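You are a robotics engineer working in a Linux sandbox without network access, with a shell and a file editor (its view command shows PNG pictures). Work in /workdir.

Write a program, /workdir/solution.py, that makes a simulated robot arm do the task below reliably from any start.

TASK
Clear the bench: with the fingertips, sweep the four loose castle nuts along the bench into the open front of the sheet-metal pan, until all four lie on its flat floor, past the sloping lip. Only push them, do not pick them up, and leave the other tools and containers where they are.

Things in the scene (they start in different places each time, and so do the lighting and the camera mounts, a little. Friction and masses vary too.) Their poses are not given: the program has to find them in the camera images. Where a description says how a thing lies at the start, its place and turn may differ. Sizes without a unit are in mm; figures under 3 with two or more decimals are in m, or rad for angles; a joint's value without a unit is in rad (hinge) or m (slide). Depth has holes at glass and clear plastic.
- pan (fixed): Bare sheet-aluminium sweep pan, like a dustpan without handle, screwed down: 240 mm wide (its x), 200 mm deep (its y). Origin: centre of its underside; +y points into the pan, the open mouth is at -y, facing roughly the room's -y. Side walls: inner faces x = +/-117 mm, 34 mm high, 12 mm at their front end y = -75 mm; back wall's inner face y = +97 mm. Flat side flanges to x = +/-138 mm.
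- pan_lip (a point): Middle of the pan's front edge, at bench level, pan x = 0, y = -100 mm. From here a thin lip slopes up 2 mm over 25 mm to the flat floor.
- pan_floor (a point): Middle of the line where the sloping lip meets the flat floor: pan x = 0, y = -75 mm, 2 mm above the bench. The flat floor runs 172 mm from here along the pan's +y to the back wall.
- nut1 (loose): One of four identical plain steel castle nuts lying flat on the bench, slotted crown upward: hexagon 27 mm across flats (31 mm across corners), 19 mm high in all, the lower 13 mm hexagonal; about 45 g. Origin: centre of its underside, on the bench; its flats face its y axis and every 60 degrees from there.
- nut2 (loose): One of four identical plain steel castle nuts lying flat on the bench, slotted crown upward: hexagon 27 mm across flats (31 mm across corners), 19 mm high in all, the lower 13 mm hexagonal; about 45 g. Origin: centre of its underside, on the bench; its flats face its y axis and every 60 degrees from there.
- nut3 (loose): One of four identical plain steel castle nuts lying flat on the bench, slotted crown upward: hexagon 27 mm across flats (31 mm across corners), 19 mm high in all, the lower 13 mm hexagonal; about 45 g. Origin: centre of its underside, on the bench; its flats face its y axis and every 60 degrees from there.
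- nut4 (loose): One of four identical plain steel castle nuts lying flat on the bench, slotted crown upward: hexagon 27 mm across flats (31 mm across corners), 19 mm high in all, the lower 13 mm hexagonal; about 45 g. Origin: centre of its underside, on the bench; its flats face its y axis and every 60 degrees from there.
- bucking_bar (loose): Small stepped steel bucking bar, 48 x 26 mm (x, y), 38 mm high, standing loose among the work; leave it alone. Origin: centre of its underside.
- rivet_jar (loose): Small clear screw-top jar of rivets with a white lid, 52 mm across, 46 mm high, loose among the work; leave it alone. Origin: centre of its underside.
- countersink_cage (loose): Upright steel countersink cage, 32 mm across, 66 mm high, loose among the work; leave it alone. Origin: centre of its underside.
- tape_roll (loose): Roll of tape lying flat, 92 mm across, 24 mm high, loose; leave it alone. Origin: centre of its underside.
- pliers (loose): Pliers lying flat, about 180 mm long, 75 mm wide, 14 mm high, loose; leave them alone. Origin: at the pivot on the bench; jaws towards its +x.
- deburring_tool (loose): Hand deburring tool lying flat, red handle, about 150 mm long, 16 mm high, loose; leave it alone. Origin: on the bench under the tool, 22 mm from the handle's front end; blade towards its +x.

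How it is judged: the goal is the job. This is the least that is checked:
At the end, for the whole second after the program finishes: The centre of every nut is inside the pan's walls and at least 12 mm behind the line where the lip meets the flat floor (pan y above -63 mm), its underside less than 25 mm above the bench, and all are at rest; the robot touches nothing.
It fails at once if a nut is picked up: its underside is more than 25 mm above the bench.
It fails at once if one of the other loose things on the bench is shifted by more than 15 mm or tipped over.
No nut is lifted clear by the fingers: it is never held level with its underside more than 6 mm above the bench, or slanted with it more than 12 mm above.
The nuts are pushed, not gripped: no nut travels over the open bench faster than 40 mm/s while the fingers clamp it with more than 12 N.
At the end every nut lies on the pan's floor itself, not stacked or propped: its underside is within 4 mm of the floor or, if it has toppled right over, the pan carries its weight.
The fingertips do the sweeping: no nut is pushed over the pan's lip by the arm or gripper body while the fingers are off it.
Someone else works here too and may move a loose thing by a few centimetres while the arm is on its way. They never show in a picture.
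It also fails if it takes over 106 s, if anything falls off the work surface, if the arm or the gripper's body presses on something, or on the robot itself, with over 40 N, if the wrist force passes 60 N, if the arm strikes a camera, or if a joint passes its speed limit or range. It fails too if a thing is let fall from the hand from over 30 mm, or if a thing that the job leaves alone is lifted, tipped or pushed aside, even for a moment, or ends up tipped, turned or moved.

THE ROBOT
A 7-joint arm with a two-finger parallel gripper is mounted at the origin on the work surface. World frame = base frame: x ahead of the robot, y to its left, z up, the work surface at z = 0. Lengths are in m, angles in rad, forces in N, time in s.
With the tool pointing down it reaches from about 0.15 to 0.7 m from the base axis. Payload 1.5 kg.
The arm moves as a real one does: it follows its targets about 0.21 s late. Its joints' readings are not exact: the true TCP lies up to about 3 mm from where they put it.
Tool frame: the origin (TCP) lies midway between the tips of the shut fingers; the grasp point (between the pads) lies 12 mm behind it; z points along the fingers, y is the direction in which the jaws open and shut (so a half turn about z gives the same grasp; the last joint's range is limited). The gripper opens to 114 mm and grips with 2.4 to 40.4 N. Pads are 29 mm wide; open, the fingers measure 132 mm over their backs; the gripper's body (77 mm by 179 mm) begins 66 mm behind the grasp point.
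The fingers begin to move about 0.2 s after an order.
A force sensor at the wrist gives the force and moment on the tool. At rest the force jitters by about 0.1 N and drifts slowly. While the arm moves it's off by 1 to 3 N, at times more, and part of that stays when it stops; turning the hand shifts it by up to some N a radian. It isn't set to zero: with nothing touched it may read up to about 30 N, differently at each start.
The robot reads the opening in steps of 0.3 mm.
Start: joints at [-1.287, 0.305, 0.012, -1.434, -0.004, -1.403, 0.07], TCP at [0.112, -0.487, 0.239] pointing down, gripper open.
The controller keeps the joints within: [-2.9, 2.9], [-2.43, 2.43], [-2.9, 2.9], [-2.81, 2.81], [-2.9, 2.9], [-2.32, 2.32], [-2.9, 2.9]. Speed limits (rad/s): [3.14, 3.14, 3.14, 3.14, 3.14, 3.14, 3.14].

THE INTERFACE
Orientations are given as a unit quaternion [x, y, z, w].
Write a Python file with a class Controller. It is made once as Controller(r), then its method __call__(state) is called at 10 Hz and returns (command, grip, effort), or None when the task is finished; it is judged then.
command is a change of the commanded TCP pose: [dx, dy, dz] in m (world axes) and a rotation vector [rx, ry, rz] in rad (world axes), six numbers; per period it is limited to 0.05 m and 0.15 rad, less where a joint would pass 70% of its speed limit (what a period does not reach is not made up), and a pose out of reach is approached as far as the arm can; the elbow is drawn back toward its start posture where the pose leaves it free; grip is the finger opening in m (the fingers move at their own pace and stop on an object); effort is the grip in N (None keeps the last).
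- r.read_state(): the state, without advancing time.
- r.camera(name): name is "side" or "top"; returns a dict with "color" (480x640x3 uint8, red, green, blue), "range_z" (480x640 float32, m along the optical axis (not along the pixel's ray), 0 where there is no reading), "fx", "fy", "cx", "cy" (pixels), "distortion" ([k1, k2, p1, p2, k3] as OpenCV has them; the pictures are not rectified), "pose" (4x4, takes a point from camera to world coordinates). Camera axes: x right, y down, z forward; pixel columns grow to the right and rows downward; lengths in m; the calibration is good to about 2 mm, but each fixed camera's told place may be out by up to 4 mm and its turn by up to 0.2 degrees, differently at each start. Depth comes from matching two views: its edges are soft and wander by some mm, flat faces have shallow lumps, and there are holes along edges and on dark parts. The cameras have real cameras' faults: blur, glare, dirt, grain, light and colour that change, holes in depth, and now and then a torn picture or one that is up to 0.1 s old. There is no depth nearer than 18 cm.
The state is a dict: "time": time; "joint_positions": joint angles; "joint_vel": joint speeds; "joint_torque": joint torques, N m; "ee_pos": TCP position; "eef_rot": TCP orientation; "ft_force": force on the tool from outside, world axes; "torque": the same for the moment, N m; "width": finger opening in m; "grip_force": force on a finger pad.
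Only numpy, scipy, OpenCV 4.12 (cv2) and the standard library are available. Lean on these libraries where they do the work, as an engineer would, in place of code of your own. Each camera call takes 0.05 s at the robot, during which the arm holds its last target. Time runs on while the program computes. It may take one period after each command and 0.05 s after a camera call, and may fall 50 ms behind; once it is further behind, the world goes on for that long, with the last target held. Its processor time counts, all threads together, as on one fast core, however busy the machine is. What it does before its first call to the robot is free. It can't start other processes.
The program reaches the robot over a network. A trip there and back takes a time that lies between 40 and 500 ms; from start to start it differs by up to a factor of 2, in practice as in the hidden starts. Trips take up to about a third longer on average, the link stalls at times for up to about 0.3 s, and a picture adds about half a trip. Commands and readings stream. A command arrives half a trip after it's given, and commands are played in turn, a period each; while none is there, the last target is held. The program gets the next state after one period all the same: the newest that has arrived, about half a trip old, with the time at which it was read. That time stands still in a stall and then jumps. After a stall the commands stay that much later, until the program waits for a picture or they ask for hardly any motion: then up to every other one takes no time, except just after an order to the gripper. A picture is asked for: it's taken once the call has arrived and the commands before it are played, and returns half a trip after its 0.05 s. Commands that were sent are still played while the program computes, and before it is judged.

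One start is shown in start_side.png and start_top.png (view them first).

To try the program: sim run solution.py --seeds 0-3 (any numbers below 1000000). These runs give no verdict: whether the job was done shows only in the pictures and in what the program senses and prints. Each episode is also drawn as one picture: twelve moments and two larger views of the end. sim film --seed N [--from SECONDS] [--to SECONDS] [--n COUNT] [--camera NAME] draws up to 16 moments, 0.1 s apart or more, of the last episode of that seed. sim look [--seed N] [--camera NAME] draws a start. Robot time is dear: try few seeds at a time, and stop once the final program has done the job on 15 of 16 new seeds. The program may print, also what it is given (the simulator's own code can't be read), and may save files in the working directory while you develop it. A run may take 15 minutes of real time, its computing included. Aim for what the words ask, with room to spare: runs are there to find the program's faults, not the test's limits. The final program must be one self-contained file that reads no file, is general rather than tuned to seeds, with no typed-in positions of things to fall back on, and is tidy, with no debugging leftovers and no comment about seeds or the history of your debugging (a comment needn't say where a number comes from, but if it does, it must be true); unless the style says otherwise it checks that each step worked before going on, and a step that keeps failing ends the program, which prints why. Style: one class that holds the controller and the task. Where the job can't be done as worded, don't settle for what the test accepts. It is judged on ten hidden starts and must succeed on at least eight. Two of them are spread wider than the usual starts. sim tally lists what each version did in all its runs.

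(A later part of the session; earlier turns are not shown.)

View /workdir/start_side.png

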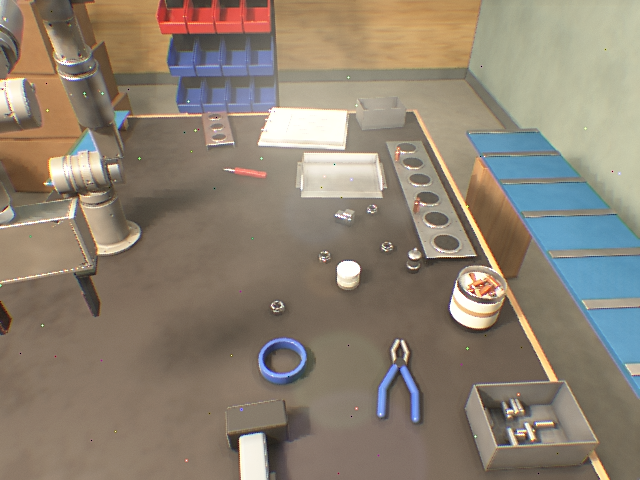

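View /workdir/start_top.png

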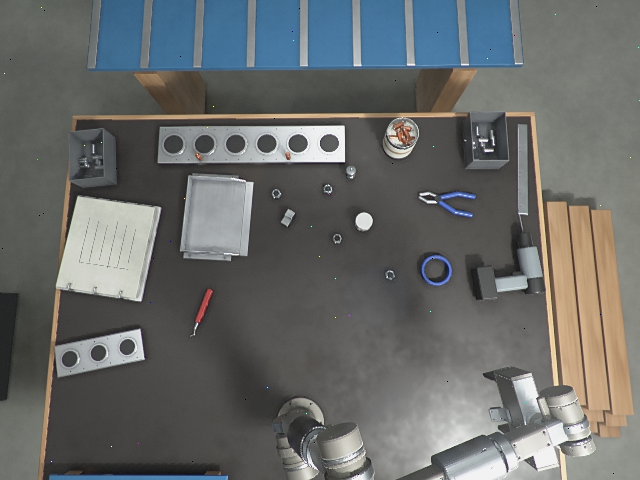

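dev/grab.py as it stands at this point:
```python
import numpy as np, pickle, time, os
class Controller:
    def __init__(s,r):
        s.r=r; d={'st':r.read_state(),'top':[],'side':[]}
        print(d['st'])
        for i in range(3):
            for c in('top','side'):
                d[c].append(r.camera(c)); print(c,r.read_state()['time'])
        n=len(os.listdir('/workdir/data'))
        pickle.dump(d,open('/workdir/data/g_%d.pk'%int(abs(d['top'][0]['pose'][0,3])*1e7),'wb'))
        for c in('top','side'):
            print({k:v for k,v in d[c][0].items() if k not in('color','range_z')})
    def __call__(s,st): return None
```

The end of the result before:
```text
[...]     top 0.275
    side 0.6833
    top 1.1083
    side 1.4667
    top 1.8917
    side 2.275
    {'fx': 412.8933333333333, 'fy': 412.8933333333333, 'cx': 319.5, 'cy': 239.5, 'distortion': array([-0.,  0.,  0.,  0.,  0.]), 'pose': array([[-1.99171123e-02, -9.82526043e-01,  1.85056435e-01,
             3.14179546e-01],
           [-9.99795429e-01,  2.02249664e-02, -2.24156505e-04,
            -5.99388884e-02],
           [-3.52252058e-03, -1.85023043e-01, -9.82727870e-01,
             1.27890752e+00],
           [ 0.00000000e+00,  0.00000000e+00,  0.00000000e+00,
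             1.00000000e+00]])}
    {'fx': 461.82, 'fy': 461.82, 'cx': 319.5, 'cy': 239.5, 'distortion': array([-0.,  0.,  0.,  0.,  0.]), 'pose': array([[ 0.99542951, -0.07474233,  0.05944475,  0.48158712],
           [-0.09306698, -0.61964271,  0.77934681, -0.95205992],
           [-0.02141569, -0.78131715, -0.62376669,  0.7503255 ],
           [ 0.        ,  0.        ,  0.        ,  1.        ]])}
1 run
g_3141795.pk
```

```bash
cd /workdir; sed -i '/print/d' dev/grab.py; python3 - <<'E'
s=open('dev/grab.py').read()
s=s.replace("""            for c in('top','side'):
        n=""","""            for c in('top','side'): d[c].append(r.camera(c))
        n=""").replace("""        for c in('top','side'):
    def""","    def")
open('dev/grab.py','w').write(s)
E
cat dev/grab.py; sim run dev/grab.py --seeds 2-8; ls -tr data
```

```text
import numpy as np, pickle, time, os
class Controller:
    def __init__(s,r):
        s.r=r; d={'st':r.read_state(),'top':[],'side':[]}
        for i in range(3):
            for c in('top','side'): d[c].append(r.camera(c))
        n=len(os.listdir('/workdir/data'))
        pickle.dump(d,open('/workdir/data/g_%d.pk'%int(abs(d['top'][0]['pose'][0,3])*1e7),'wb'))
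    def __call__(s,st): return None
seed 2: ran (4.12 s)
  peaks (forces smoothed over 0.04 s; joint_speed as a share of its limit): {'wrist_N': 0.08, 'joint_speed': 0.0}
seed 3: ran (3.28 s)
  peaks (forces smoothed over 0.04 s; joint_speed as a share of its limit): {'wrist_N': 0.08, 'joint_speed': 0.0}
seed 4: ran (3.46 s)
  peaks (forces smoothed over 0.04 s; joint_speed as a share of its limit): {'wrist_N': 0.08, 'joint_speed': 0.0}
seed 5: ran (3.28 s)
  peaks (forces smoothed over 0.04 s; joint_speed as a share of its limit): {'wrist_N': 0.08, 'joint_speed': 0.0}
seed 6: ran (4.38 s)
  peaks (forces smoothed over 0.04 s; joint_speed as a share of its limit): {'wrist_N': 0.08, 'joint_speed': 0.0}
seed 7: ran (3.79 s)
  peaks (forces smoothed over 0.04 s; joint_speed as a share of its limit): {'wrist_N': 0.08, 'joint_speed': 0.0}
seed 8: ran (3.35 s)
  peaks (forces smoothed over 0.04 s; joint_speed as a share of its limit): {'wrist_N': 0.08, 'joint_speed': 0.0}
7 run
g_3141795.pk
g_3371180.pk
g_3148254.pk
g_3230943.pk
g_3238556.pk
g_3511453.pk
g_3114786.pk
g_3451381.pk
```

```bash
cd /workdir; i=1; for f in $(ls -tr data); do mv data/$f data/s$i.pk; i=$((i+1)); done
cat > dev/viz.py <<'E'
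import numpy as np,cv2,pickle,sys
def cloud(c):
    v,u=np.mgrid[:480,:640]; z=c['range_z']
    p=np.stack([(u-c['cx'])/c['fx']*z,(v-c['cy'])/c['fy']*z,z],-1)
    return p@c['pose'][:3,:3].T+c['pose'][:3,3], z>0
def hm(c):
    p,ok=cloud(c)
    im=cv2.applyColorMap(np.clip((p[...,2]+.01)/.07*255,0,255).astype(np.uint8),cv2.COLORMAP_TURBO); im[~ok]=0
    return im
if __name__=='__main__':
    d=pickle.load(open(sys.argv[1],'rb'))
    rows=[]
    for cam,(x0,y0) in(('top',(170,130)),('side',(230,140))):
        c=d[cam][0]; print(c['distortion'])
        f=lambda im:cv2.resize(im[y0:y0+190,x0:x0+250],None,fx=3,fy=3,interpolation=cv2.INTER_NEAREST)
        rows.append(np.hstack([f(c['color'][...,::-1]),f(hm(c))]))
    cv2.imwrite('m.png',np.vstack(rows))
E
python3 dev/viz.py data/s1.pk; cp m.png m1.png;python3 dev/viz.py data/s3.pk
```

View /workdir/m1.png

View /workdir/m.png

```text
[-0.  0.  0.  0.  0.]
[-0.  0.  0.  0.  0.]
[-0.  0.  0.  0.  0.]
[-0.  0.  0.  0.  0.]
```

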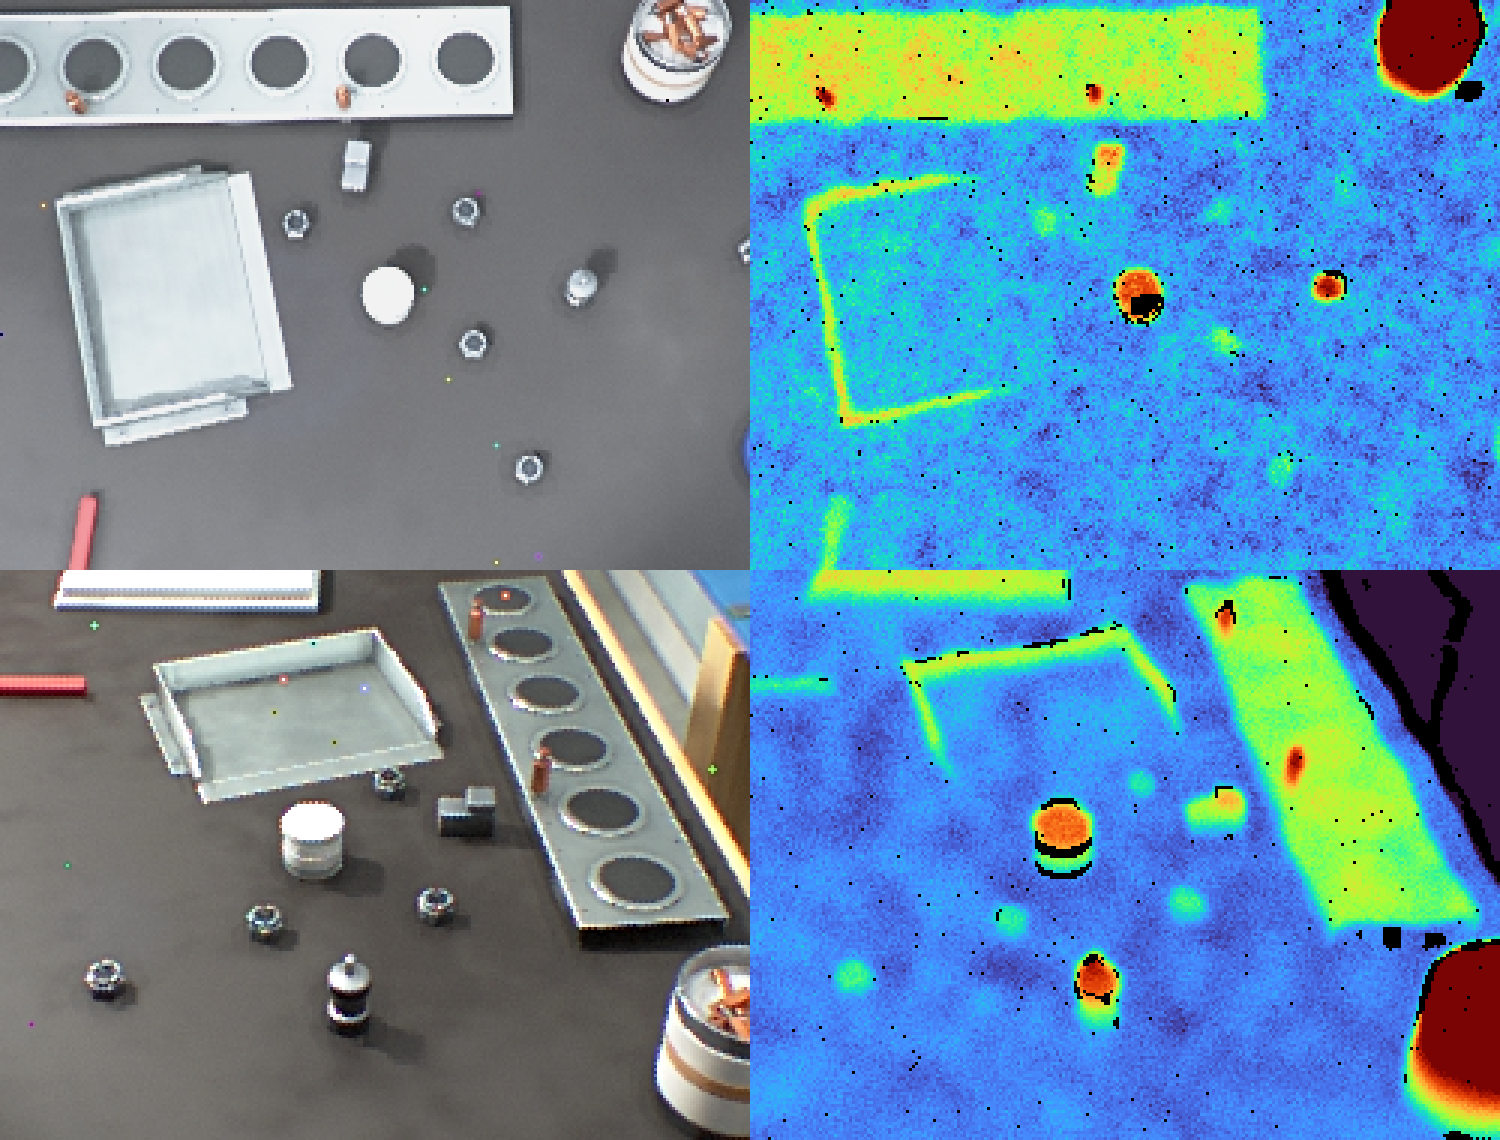

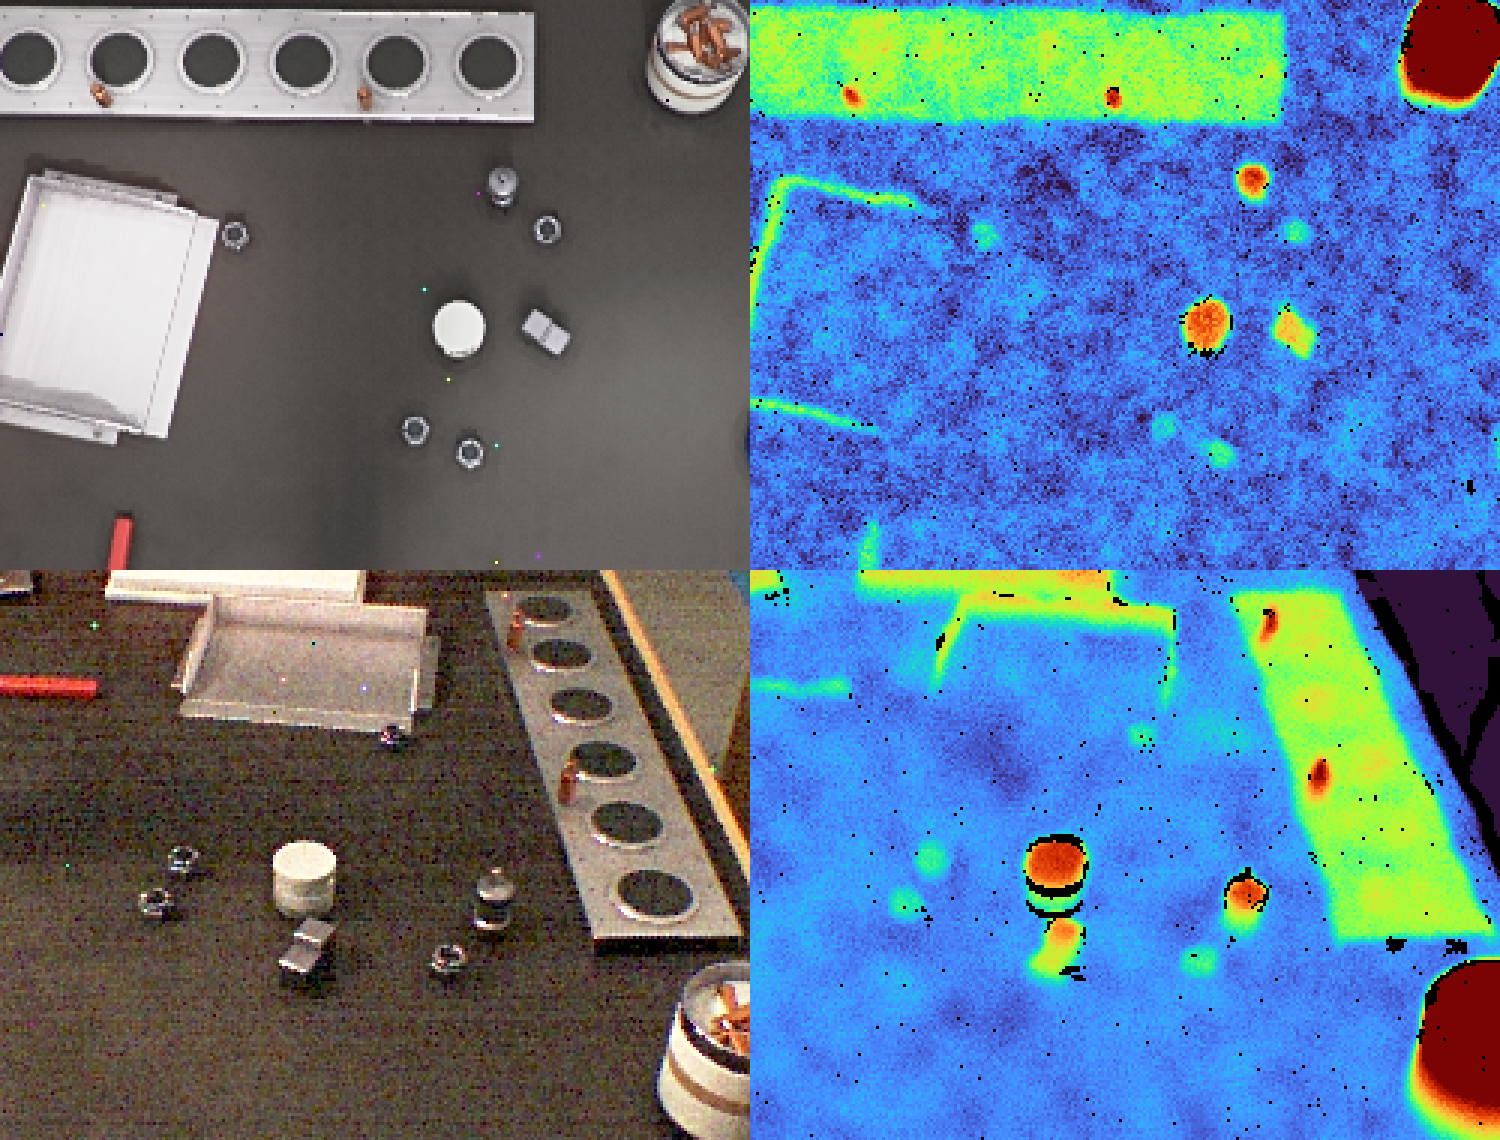

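```bash
cd /workdir; cat > dev/probe.py <<'E'
import numpy as np, pickle
from scipy.spatial.transform import Rotation as R
def down(y): return R.from_euler('z',y)*R.from_euler('x',np.pi)
class Controller:
    def __init__(s,r):
        s.r=r; s.st=r.read_state(); s.p=s.st['ee_pos'].copy(); s.R=R.from_quat(s.st['eef_rot']); s.log=[]; s.pics=[]; s.w=.022; s.g=s.run()
    def go(s,p,yaw,v=.25):
        p=np.array(p);d=p-s.p; rv=(down(yaw)*s.R.inv()).as_rotvec()
        n=int(max(np.linalg.norm(d)/v,np.linalg.norm(rv)/.9)*15)+2
        f=np.diff((1-np.cos(np.linspace(0,np.pi,n+1)))/2)
        for k in f:
            s.p=s.p+d*k; s.R=R.from_rotvec(rv*k)*s.R
            yield np.r_[d*k,rv*k]
        for i in range(8): yield np.zeros(6)
    def pic(s):
        s.pics.append((s.st,s.r.camera('top'),s.r.camera('side'))); print(s.st['time'],s.p,s.st['ee_pos']-s.p,s.st['joint_positions'].round(2),s.st['width'])
    def run(s):
        s.pic()
        for p,y in(((.42,-.55,.33),-np.pi/2),((.42,-.55,.33),0),((.45,-.15,.1),np.pi/2),((.62,-.1,.1),np.pi/2),((.5,.3,.12),np.pi/2),((.35,.35,.15),np.pi/2),((.3,-.1,.1),2.2),((.3,-.1,.1),.3),((.45,-.1,.1),-np.pi/2)):
            yield from s.go(p,y); s.pic()
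        pickle.dump((s.log,s.pics),open('/workdir/data/probe.pk','wb'))
    def __call__(s,st):
        s.st=st; s.log.append((st,s.p.copy(),s.R.as_quat()))
        c=next(s.g,None)
        return None if c is None else (c,s.w,10)
E
sim run dev/probe.py --seeds 1-1; ls pics
```

```bash
cd /workdir; cat > dev/noise.py <<'E'
from viz import *
from scipy import ndimage as ni
for i in range(1,9):
    d=pickle.load(open(f'data/s{i}.pk','rb'))
    for cam in('top','side'):
        P=[cloud(c) for c in d[cam]]
        p=P[0][0]; ok=P[0][1]&P[1][1]&P[2][1]
        m=ok&(p[...,0]>.15)&(p[...,0]<.7)&(abs(p[...,1])<.45)&(abs(p[...,2])<.012)
        A=np.c_[p[m][:,:2]-[.45,0],np.ones(m.sum())]; co=np.linalg.lstsq(A,p[m][:,2],rcond=None)[0]
        sm=lambda h:(ni.gaussian_filter(h*m,2)/np.maximum(ni.gaussian_filter(m*1.,2),1e-3))[m]
        dz=P[1][0][...,2]-p[...,2]
        print(i,cam,d[cam][0]['pose'][:3,3].round(3),'tilt deg',np.degrees(co[:2]).round(2),'z0',(co[2]*1e3).round(1),'res',np.std(p[m][:,2]-A@co).round(4),'smooth',np.std(sm(p[...,2])-A@co).round(4),'temporal',(np.std(dz[m])/1.414).round(4),(np.std(sm(dz))/1.414).round(4),[int(c['color'].mean()) for c in d[cam]])
E
python3 dev/noise.py
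```

```text
seed 1: ran (39.16 s)
  peaks (forces smoothed over 0.04 s; joint_speed as a share of its limit): {'wrist_N': 1.07, 'joint_speed': 0.6}
  printed:
    0.0 [ 0.11438442 -0.4858403   0.23651905] [0. 0. 0.] [-1.29  0.3   0.01 -1.44 -0.   -1.4   0.07] 0.11416299999999999
    3.6 [ 0.42 -0.55  0.33] [-0.00769549  0.00224227 -0.00576021] [-1.    0.88  0.96 -0.21 -0.84 -2.13  0.77] 0.022042999999999997
    8.0333 [ 0.42 -0.55  0.33] [-0.00903293  0.00375589 -0.00235993] [-1.03  0.86  0.96 -0.25 -0.82 -2.12 -0.79] 0.022042999999999997
    12.575 [ 0.45 -0.15  0.1 ] [-0.01109877  0.00342997 -0.00252627] [-0.6   0.3   0.43 -1.86 -0.14 -1.02 -1.68] 0.022042999999999997
    15.3917 [ 0.62 -0.1   0.1 ] [-0.00961166  0.00016129 -0.00252618] [-0.27  0.63  0.26 -1.32 -0.16 -1.21 -1.56] 0.022042999999999997
    19.7167 [0.5  0.3  0.12] [-0.00858503  0.00289608 -0.00263891] [ 0.51  0.53  0.14 -1.43 -0.07 -1.18 -0.9 ] 0.022042999999999997
    22.4417 [0.35 0.35 0.15] [-0.00854453  0.00271671 -0.00274988] [ 0.8   0.33  0.09 -1.65 -0.03 -1.15 -0.68] 0.022042999999999997
    27.0 [ 0.3 -0.1  0.1] [-0.00854999  0.00336062 -0.00261571] [ 0.1   0.07 -0.32 -2.15  0.04 -0.93 -2.45] 0.022042999999999997
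    32.0083 [ 0.3 -0.1  0.1] [-0.00880134  0.00328245 -0.00260158] [-0.01  0.04 -0.21 -2.18  0.01 -0.92 -0.52] 0.022042999999999997
    36.9333 [ 0.45 -0.1   0.1 ] [-0.00826852  0.00323215 -0.00340388] [ 0.02  0.36 -0.2  -1.79  0.07 -1.    1.36] 0.022042999999999997
seed 1 drawn, picture: /workdir/pics/film_9_1.png
1 run
film_9_1.png
look_1.png
look_2.png
look_3.png
look_4.png
look_5.png
look_6.png
```

```text
1 top [ 0.314 -0.06   1.279] tilt deg [-0.    0.25] z0 4.3 res 0.0033 smooth 0.0017 temporal 0.0031 0.0012 [144, 134, 134]
1 side [ 0.482 -0.952  0.75 ] tilt deg [0.02 0.01] z0 1.4 res 0.0026 smooth 0.0019 temporal 0.0017 0.001 [129, 130, 129]
2 top [ 0.337 -0.059  1.283] tilt deg [ 0.09 -0.08] z0 0.4 res 0.0035 smooth 0.0018 temporal 0.0031 0.0012 [88, 94, 88]
2 side [ 0.462 -0.945  0.736] tilt deg [ 0.19 -0.11] z0 -6.1 res 0.0031 smooth 0.0024 temporal 0.0017 0.0009 [84, 84, 84]
3 top [ 0.315 -0.073  1.283] tilt deg [ 0.01 -0.01] z0 0.0 res 0.0036 smooth 0.0019 temporal 0.0032 0.0013 [108, 116, 101]
3 side [ 0.497 -0.979  0.765] tilt deg [0.02 0.1 ] z0 2.6 res 0.0025 smooth 0.0017 temporal 0.0018 0.001 [87, 86, 86]
4 top [ 0.323 -0.047  1.27 ] tilt deg [0.09 0.08] z0 -0.8 res 0.0036 smooth 0.0019 temporal 0.0031 0.0012 [107, 133, 133]
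4 side [ 0.466 -0.955  0.755] tilt deg [0.12 0.12] z0 6.5 res 0.0021 smooth 0.0014 temporal 0.0017 0.0009 [154, 154, 154]
5 top [ 0.324 -0.042  1.282] tilt deg [0.3  0.05] z0 2.7 res 0.0035 smooth 0.0018 temporal 0.0031 0.0013 [99, 100, 101]
5 side [ 0.477 -0.949  0.772] tilt deg [0.41 0.05] z0 1.0 res 0.0026 smooth 0.0018 temporal 0.0018 0.0009 [95, 95, 95]
6 top [ 0.351 -0.074  1.271] tilt deg [ 0.08 -0.21] z0 1.6 res 0.0034 smooth 0.0018 temporal 0.0031 0.0012 [117, 119, 127]
6 side [ 0.483 -0.968  0.748] tilt deg [0.23 0.05] z0 0.6 res 0.0025 smooth 0.0018 temporal 0.0018 0.001 [114, 117, 115]
7 top [ 0.311 -0.068  1.262] tilt deg [0.25 0.04] z0 -4.1 res 0.0036 smooth 0.002 temporal 0.0031 0.0012 [119, 106, 106]
7 side [ 0.464 -0.972  0.755] tilt deg [0.01 0.06] z0 3.6 res 0.0024 smooth 0.0017 temporal 0.0017 0.0009 [149, 150, 150]
8 top [ 0.345 -0.05   1.273] tilt deg [0.14 0.1 ] z0 0.2 res 0.0035 smooth 0.0019 temporal 0.0031 0.0012 [100, 94, 86]
8 side [ 0.497 -0.964  0.773] tilt deg [ 0.09 -0.01] z0 -0.6 res 0.0028 smooth 0.002 temporal 0.0018 0.0009 [125, 125, 125]
```

```bash
cd /workdir; cat > dev/v2.py <<'E'
from viz import *
log,pics=pickle.load(open('data/probe.pk','rb'))
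cv2.imwrite('m.png',np.vstack([np.hstack([pics[i][k]['color'][...,::-1] for i in ii]) for ii in((1,2,3),(4,5,7)) for k in(1,2)]))
out=[]
for i in(1,2):
    st,t,c=pics[i]; q=np.linalg.inv(c['pose'])@np.r_[st['ee_pos'],1]; u=q[0]/q[2]*c['fx']+c['cx']; v=q[1]/q[2]*c['fy']+c['cy']
    print(u,v,q[2]/c['fx'])
    im=c['color'][...,::-1]; u0,v0=int(u)-90,int(v)-150
    im=cv2.resize(im[v0:v0+180,u0:u0+180],None,fx=5,fy=5,interpolation=cv2.INTER_CUBIC)
    cv2.circle(im,(int((u-u0+.5)*5),int((v-v0+.5)*5)),3,(0,0,255),-1); out.append(im)
cv2.imwrite('m1.png',np.hstack(out))
for st,p,q in log[75:125]: print(round(st['time'],2),p.round(4),(st['ee_pos']).round(4),st['ft_force'].round(1))
E
python3 dev/v2.py
```

View /workdir/m.png

View /workdir/m1.png

```text
241.45461523028084 309.6144288973674 0.001248865809456984
240.0768989566091 306.9355417955515 0.0012466553039862517
9.87 [ 0.428  -0.4437  0.2689] [ 0.418  -0.5123  0.3037] [ 3.7 -8.3 -5.5]
9.97 [ 0.4294 -0.424   0.2576] [ 0.419  -0.4983  0.2958] [ 2.7 -7.9 -6.2]
10.07 [ 0.431  -0.4035  0.2458] [ 0.4202 -0.4835  0.2875] [ 3.6 -7.9 -5.8]
10.16 [ 0.4326 -0.3824  0.2336] [ 0.4213 -0.4698  0.2798] [ 2.2 -7.8 -5.1]
10.25 [ 0.4342 -0.3608  0.2212] [ 0.4221 -0.4539  0.2706] [ 3.  -7.6 -5. ]
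10.37 [ 0.4358 -0.3392  0.2088] [ 0.4231 -0.4324  0.258 ] [ 2.5 -7.9 -5.3]
10.44 [ 0.4374 -0.3176  0.1964] [ 0.4243 -0.4173  0.2495] [ 1.8 -7.5 -4.7]
10.57 [ 0.439  -0.2965  0.1842] [ 0.4264 -0.3896  0.2338] [ 1.8 -6.7 -6.7]
10.66 [ 0.4406 -0.276   0.1724] [ 0.4278 -0.3717  0.2237] [ 0.9 -7.4 -5.9]
10.78 [ 0.442  -0.2563  0.1611] [ 0.4297 -0.3465  0.2094] [ 0.4 -5.5 -6.3]
10.86 [ 0.4434 -0.2378  0.1505] [ 0.4307 -0.3285  0.2004] [ 0.1 -5.9 -5.4]
10.96 [ 0.4447 -0.2205  0.1406] [ 0.432  -0.3095  0.1898] [ 0.6 -6.4 -4.1]
11.07 [ 0.4459 -0.2048  0.1315] [ 0.433  -0.2895  0.1776] [-1.  -6.3 -5.1]
11.18 [ 0.4469 -0.1908  0.1234] [ 0.4339 -0.269   0.1654] [-0.6 -7.  -5.8]
11.27 [ 0.4479 -0.1786  0.1165] [ 0.4355 -0.251   0.1554] [ 0.3 -6.4 -5.8]
11.38 [ 0.4486 -0.1685  0.1106] [ 0.4375 -0.2303  0.1442] [-0.2 -6.1 -5.5]
11.43 [ 0.4492 -0.1605  0.106 ] [ 0.4386 -0.2193  0.1385] [-1.  -6.4 -6.8]
11.57 [ 0.4496 -0.1547  0.1027] [ 0.4399 -0.199   0.1267] [-1.2 -6.7 -6.3]
11.66 [ 0.4499 -0.1512  0.1007] [ 0.4407 -0.1864  0.1195] [-1.5 -7.1 -6.1]
11.78 [ 0.45 -0.15  0.1 ] [ 0.4415 -0.1727  0.1118] [-1.1 -6.4 -6. ]
11.85 [ 0.45 -0.15  0.1 ] [ 0.4417 -0.1655  0.1077] [-1.8 -6.4 -5.3]
11.97 [ 0.45 -0.15  0.1 ] [ 0.4415 -0.1563  0.1025] [-1.3 -7.5 -5.8]
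12.05 [ 0.45 -0.15  0.1 ] [ 0.4415 -0.1525  0.1004] [-1.1 -6.6 -6.2]
12.18 [ 0.45 -0.15  0.1 ] [ 0.4414 -0.1489  0.0986] [-1.8 -6.5 -6. ]
12.28 [ 0.45 -0.15  0.1 ] [ 0.4413 -0.1477  0.0979] [-1.5 -6.6 -6.1]
12.37 [ 0.45 -0.15  0.1 ] [ 0.4404 -0.1471  0.0973] [-1.6 -6.8 -6.1]
12.43 [ 0.45 -0.15  0.1 ] [ 0.4396 -0.1467  0.097 ] [-1.5 -7.  -5.9]
12.57 [ 0.45 -0.15  0.1 ] [ 0.4389 -0.1466  0.0975] [-1.7 -6.6 -5.7]
13.51 [ 0.4529 -0.1491  0.1   ] [ 0.4412 -0.1467  0.0974] [-1.7 -6.6 -5.8]
13.57 [ 0.4614 -0.1467  0.1   ] [ 0.4412 -0.1467  0.0974] [-1.6 -6.7 -5.9]
13.7 [ 0.4749 -0.1427  0.1   ] [ 0.4412 -0.1467  0.0974] [-1.7 -6.7 -6.1]
13.8 [ 0.4925 -0.1375  0.1   ] [ 0.4416 -0.1468  0.0974] [-1.6 -6.9 -6.1]
13.91 [ 0.513  -0.1315  0.1   ] [ 0.4445 -0.147   0.0974] [-1.7 -6.8 -6.1]
14.0 [ 0.535 -0.125  0.1  ] [ 0.4501 -0.1459  0.0974] [-2.2 -7.1 -6. ]
14.1 [ 0.557  -0.1185  0.1   ] [ 0.4616 -0.1419  0.0975] [-2.  -6.6 -5.7]
14.21 [ 0.5775 -0.1125  0.1   ] [ 0.4781 -0.1369  0.0976] [-2.1 -7.2 -5.1]
14.3 [ 0.5951 -0.1073  0.1   ] [ 0.4951 -0.1319  0.0976] [-1.7 -6.8 -5.9]
14.41 [ 0.6086 -0.1033  0.1   ] [ 0.5173 -0.1253  0.0977] [-1.8 -6.2 -5.8]
14.49 [ 0.6171 -0.1009  0.1   ] [ 0.535  -0.1201  0.0976] [-1.7 -5.8 -6.7]
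14.61 [ 0.62 -0.1   0.1 ] [ 0.5594 -0.1128  0.0975] [-1.2 -6.3 -5.9]
14.7 [ 0.62 -0.1   0.1 ] [ 0.5777 -0.1075  0.0974] [-0.5 -6.8 -6.1]
14.77 [ 0.62 -0.1   0.1 ] [ 0.588  -0.1035  0.0973] [-0.9 -6.4 -6.5]
14.92 [ 0.62 -0.1   0.1 ] [ 0.605 -0.095  0.097] [-1.2 -6.5 -6. ]
15.0 [ 0.62 -0.1   0.1 ] [ 0.6093 -0.0927  0.097 ] [-1.  -6.3 -5.7]
15.11 [ 0.62 -0.1   0.1 ] [ 0.6107 -0.0952  0.0972] [-1.6 -6.9 -6. ]
15.2 [ 0.62 -0.1   0.1 ] [ 0.6104 -0.0986  0.0973] [-1.7 -7.2 -6.4]
15.32 [ 0.62 -0.1   0.1 ] [ 0.6103 -0.1013  0.0975] [-1.6 -7.4 -6.4]
15.39 [ 0.62 -0.1   0.1 ] [ 0.6104 -0.0998  0.0975] [-1.4 -6.8 -5.8]
16.32 [ 0.6196 -0.0986  0.1001] [ 0.6112 -0.0985  0.0974] [-1.5 -6.4 -6. ]
16.42 [ 0.6184 -0.0946  0.1003] [ 0.6111 -0.0986  0.0974] [-1.6 -6.7 -6.1]
```

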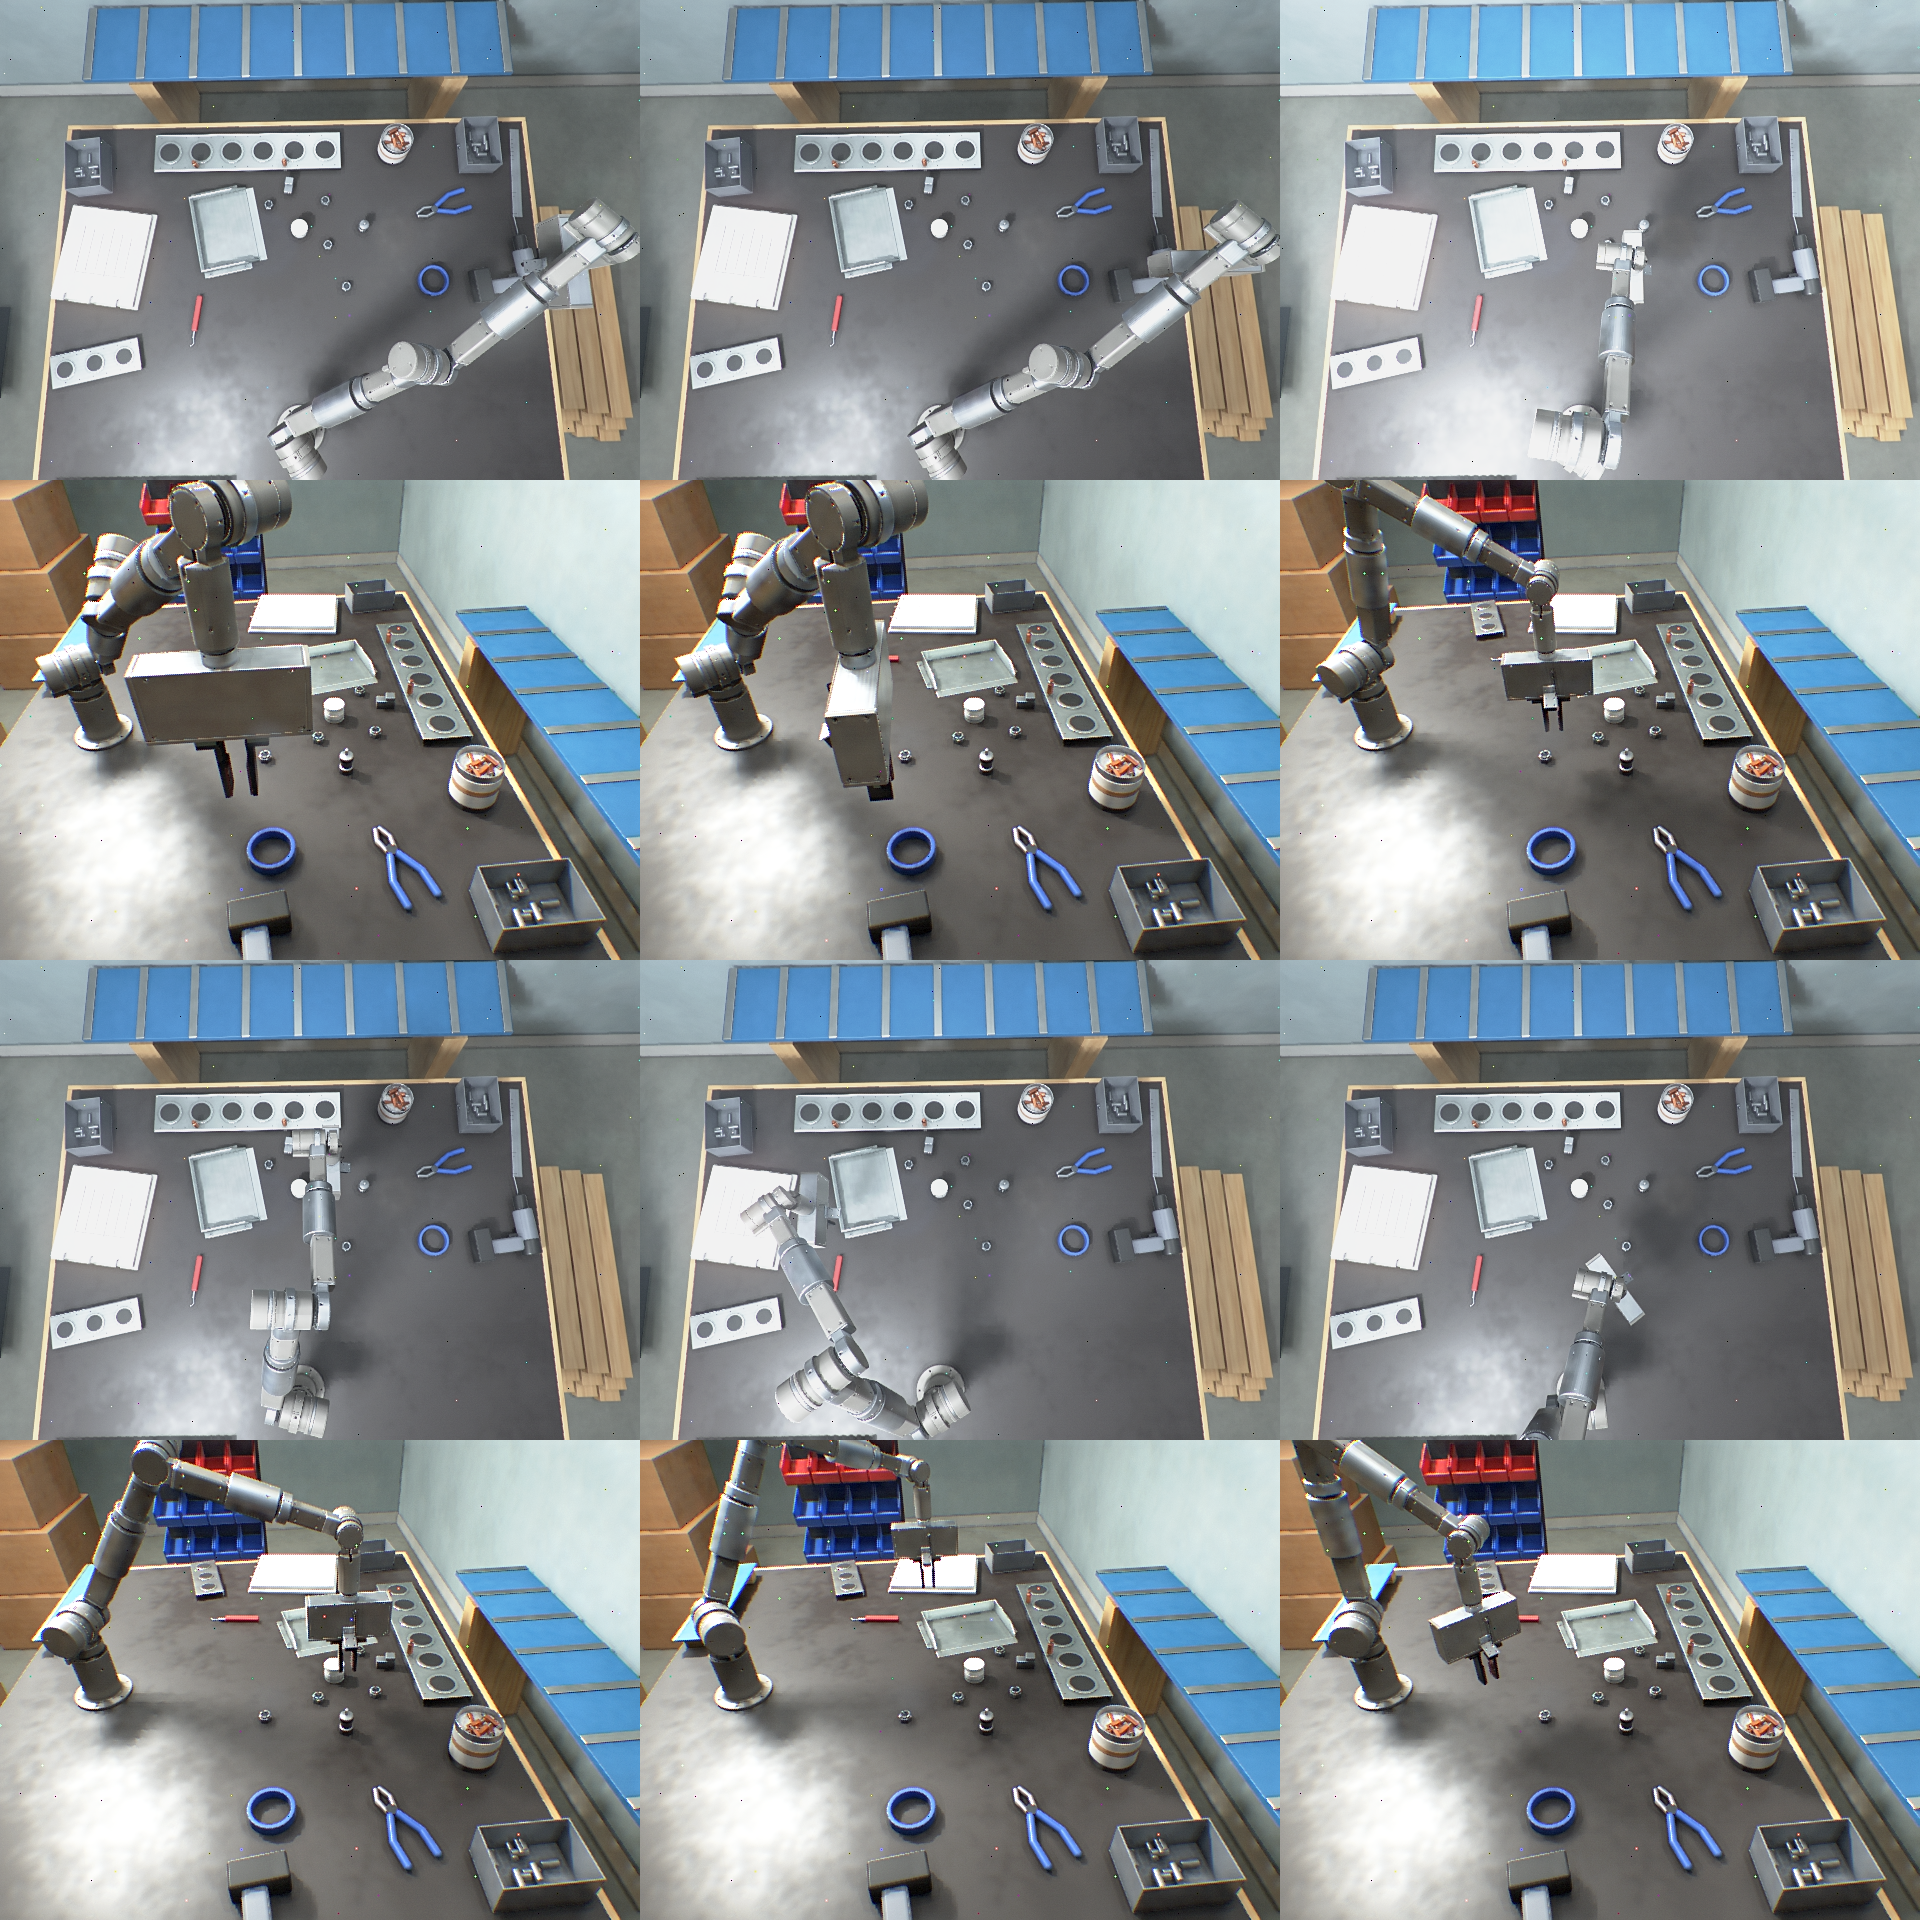

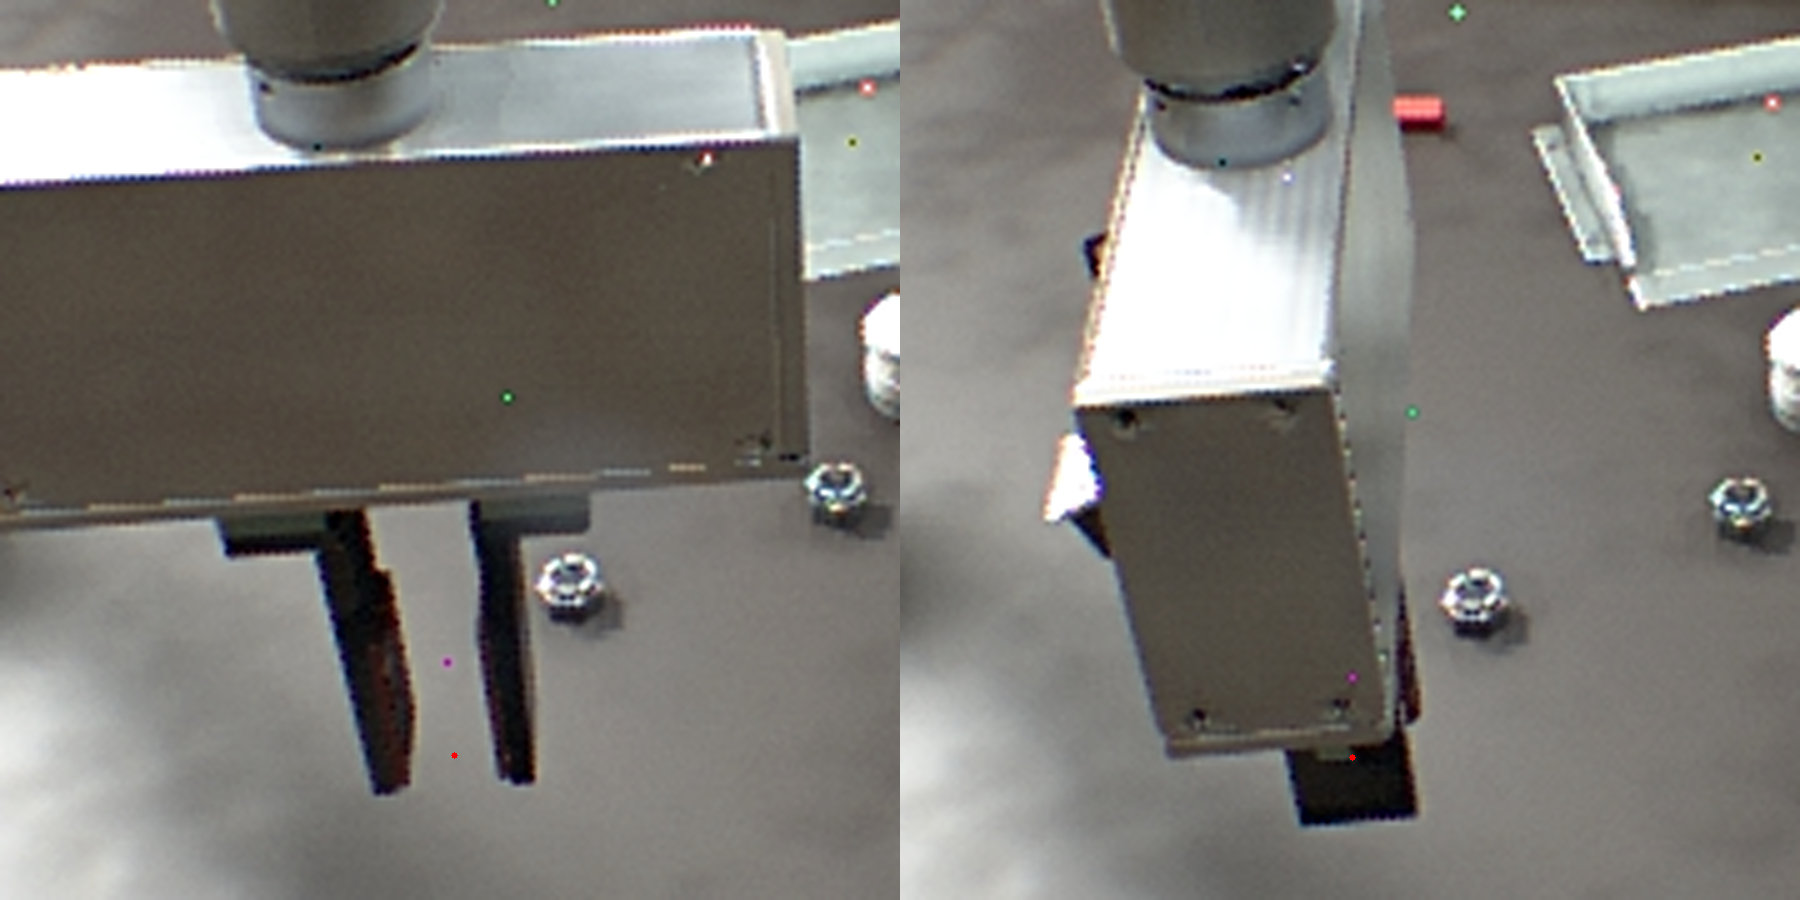

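```bash
cd /workdir; cat > dev/o1.py <<'E'
from viz import *
from scipy import ndimage as ni
from scipy.spatial.transform import Rotation as R
X0,Y0,C,NX,NY=.15,-.55,.002,330,520
def level(cs):
    c=cs[0]; T=c['pose'].copy()
    z=np.stack([c['range_z'] for c in cs]); z=z.sum(0)/np.maximum((z>0).sum(0),1)
    c=dict(c,range_z=z.astype(np.float32)); p,ok=cloud(c)
    m=ok&(p[...,0]>.1)&(p[...,0]<.7)&(abs(p[...,1])<.55)&(abs(p[...,2])<.02); q=p[m]; k=np.ones(len(q),bool)
    A=np.c_[q[:,:2],np.ones(len(q))]
    for t in(.008,.005,.004,.004):
        co=np.linalg.lstsq(A[k],q[k,2],rcond=None)[0]; k=abs(q[:,2]-A@co)<t
    Rm=R.from_rotvec([-co[1],co[0],0]).as_matrix()
    T[:3,:3]=Rm@T[:3,:3]; T[2,3]-=co@[T[0,3],T[1,3],1]
    c['pose0']=c['pose'];c['pose']=T; c['color']=np.mean([c['color'] for c in cs],0).astype(np.uint8)
    return c
def proj(c,p):
    q=(p-c['pose'][:3,3])@c['pose'][:3,:3]; return (q[...,0]/q[...,2]*c['fx']+c['cx']).astype(np.float32),(q[...,1]/q[...,2]*c['fy']+c['cy']).astype(np.float32)
G=np.stack(np.meshgrid(X0+C*np.arange(NX),Y0+C*np.arange(NY),indexing='ij'),-1)
def ortho(c,im,z): return cv2.remap(im,*proj(c,np.dstack([G,np.full((NX,NY),z)])),cv2.INTER_LINEAR)
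def H(c,z=.012):
    p,ok=cloud(c); h=ni.gaussian_filter(p[...,2]*ok,1)/np.maximum(ni.gaussian_filter(ok*1.,1),1e-3)
    return ortho(c,h.astype(np.float32),z)
cm=lambda h:cv2.applyColorMap(np.clip((h+.005)/.035*255,0,255).astype(np.uint8),cv2.COLORMAP_TURBO)
if __name__=='__main__':
    rows=[]
    for i in (2,4,5,7):
        d=pickle.load(open(f'data/s{i}.pk','rb')); t,s=level(d['top'][:1]),level(d['side'][:1])
        rows.append(np.hstack([ortho(t,t['color'],.012)[...,::-1],cm(H(t)),cm(H(s)),cm(np.minimum(H(s),H(t)))]))
    cv2.imwrite('m.png',np.vstack(rows))
E
python3 dev/o1.py
```

View /workdir/m.png

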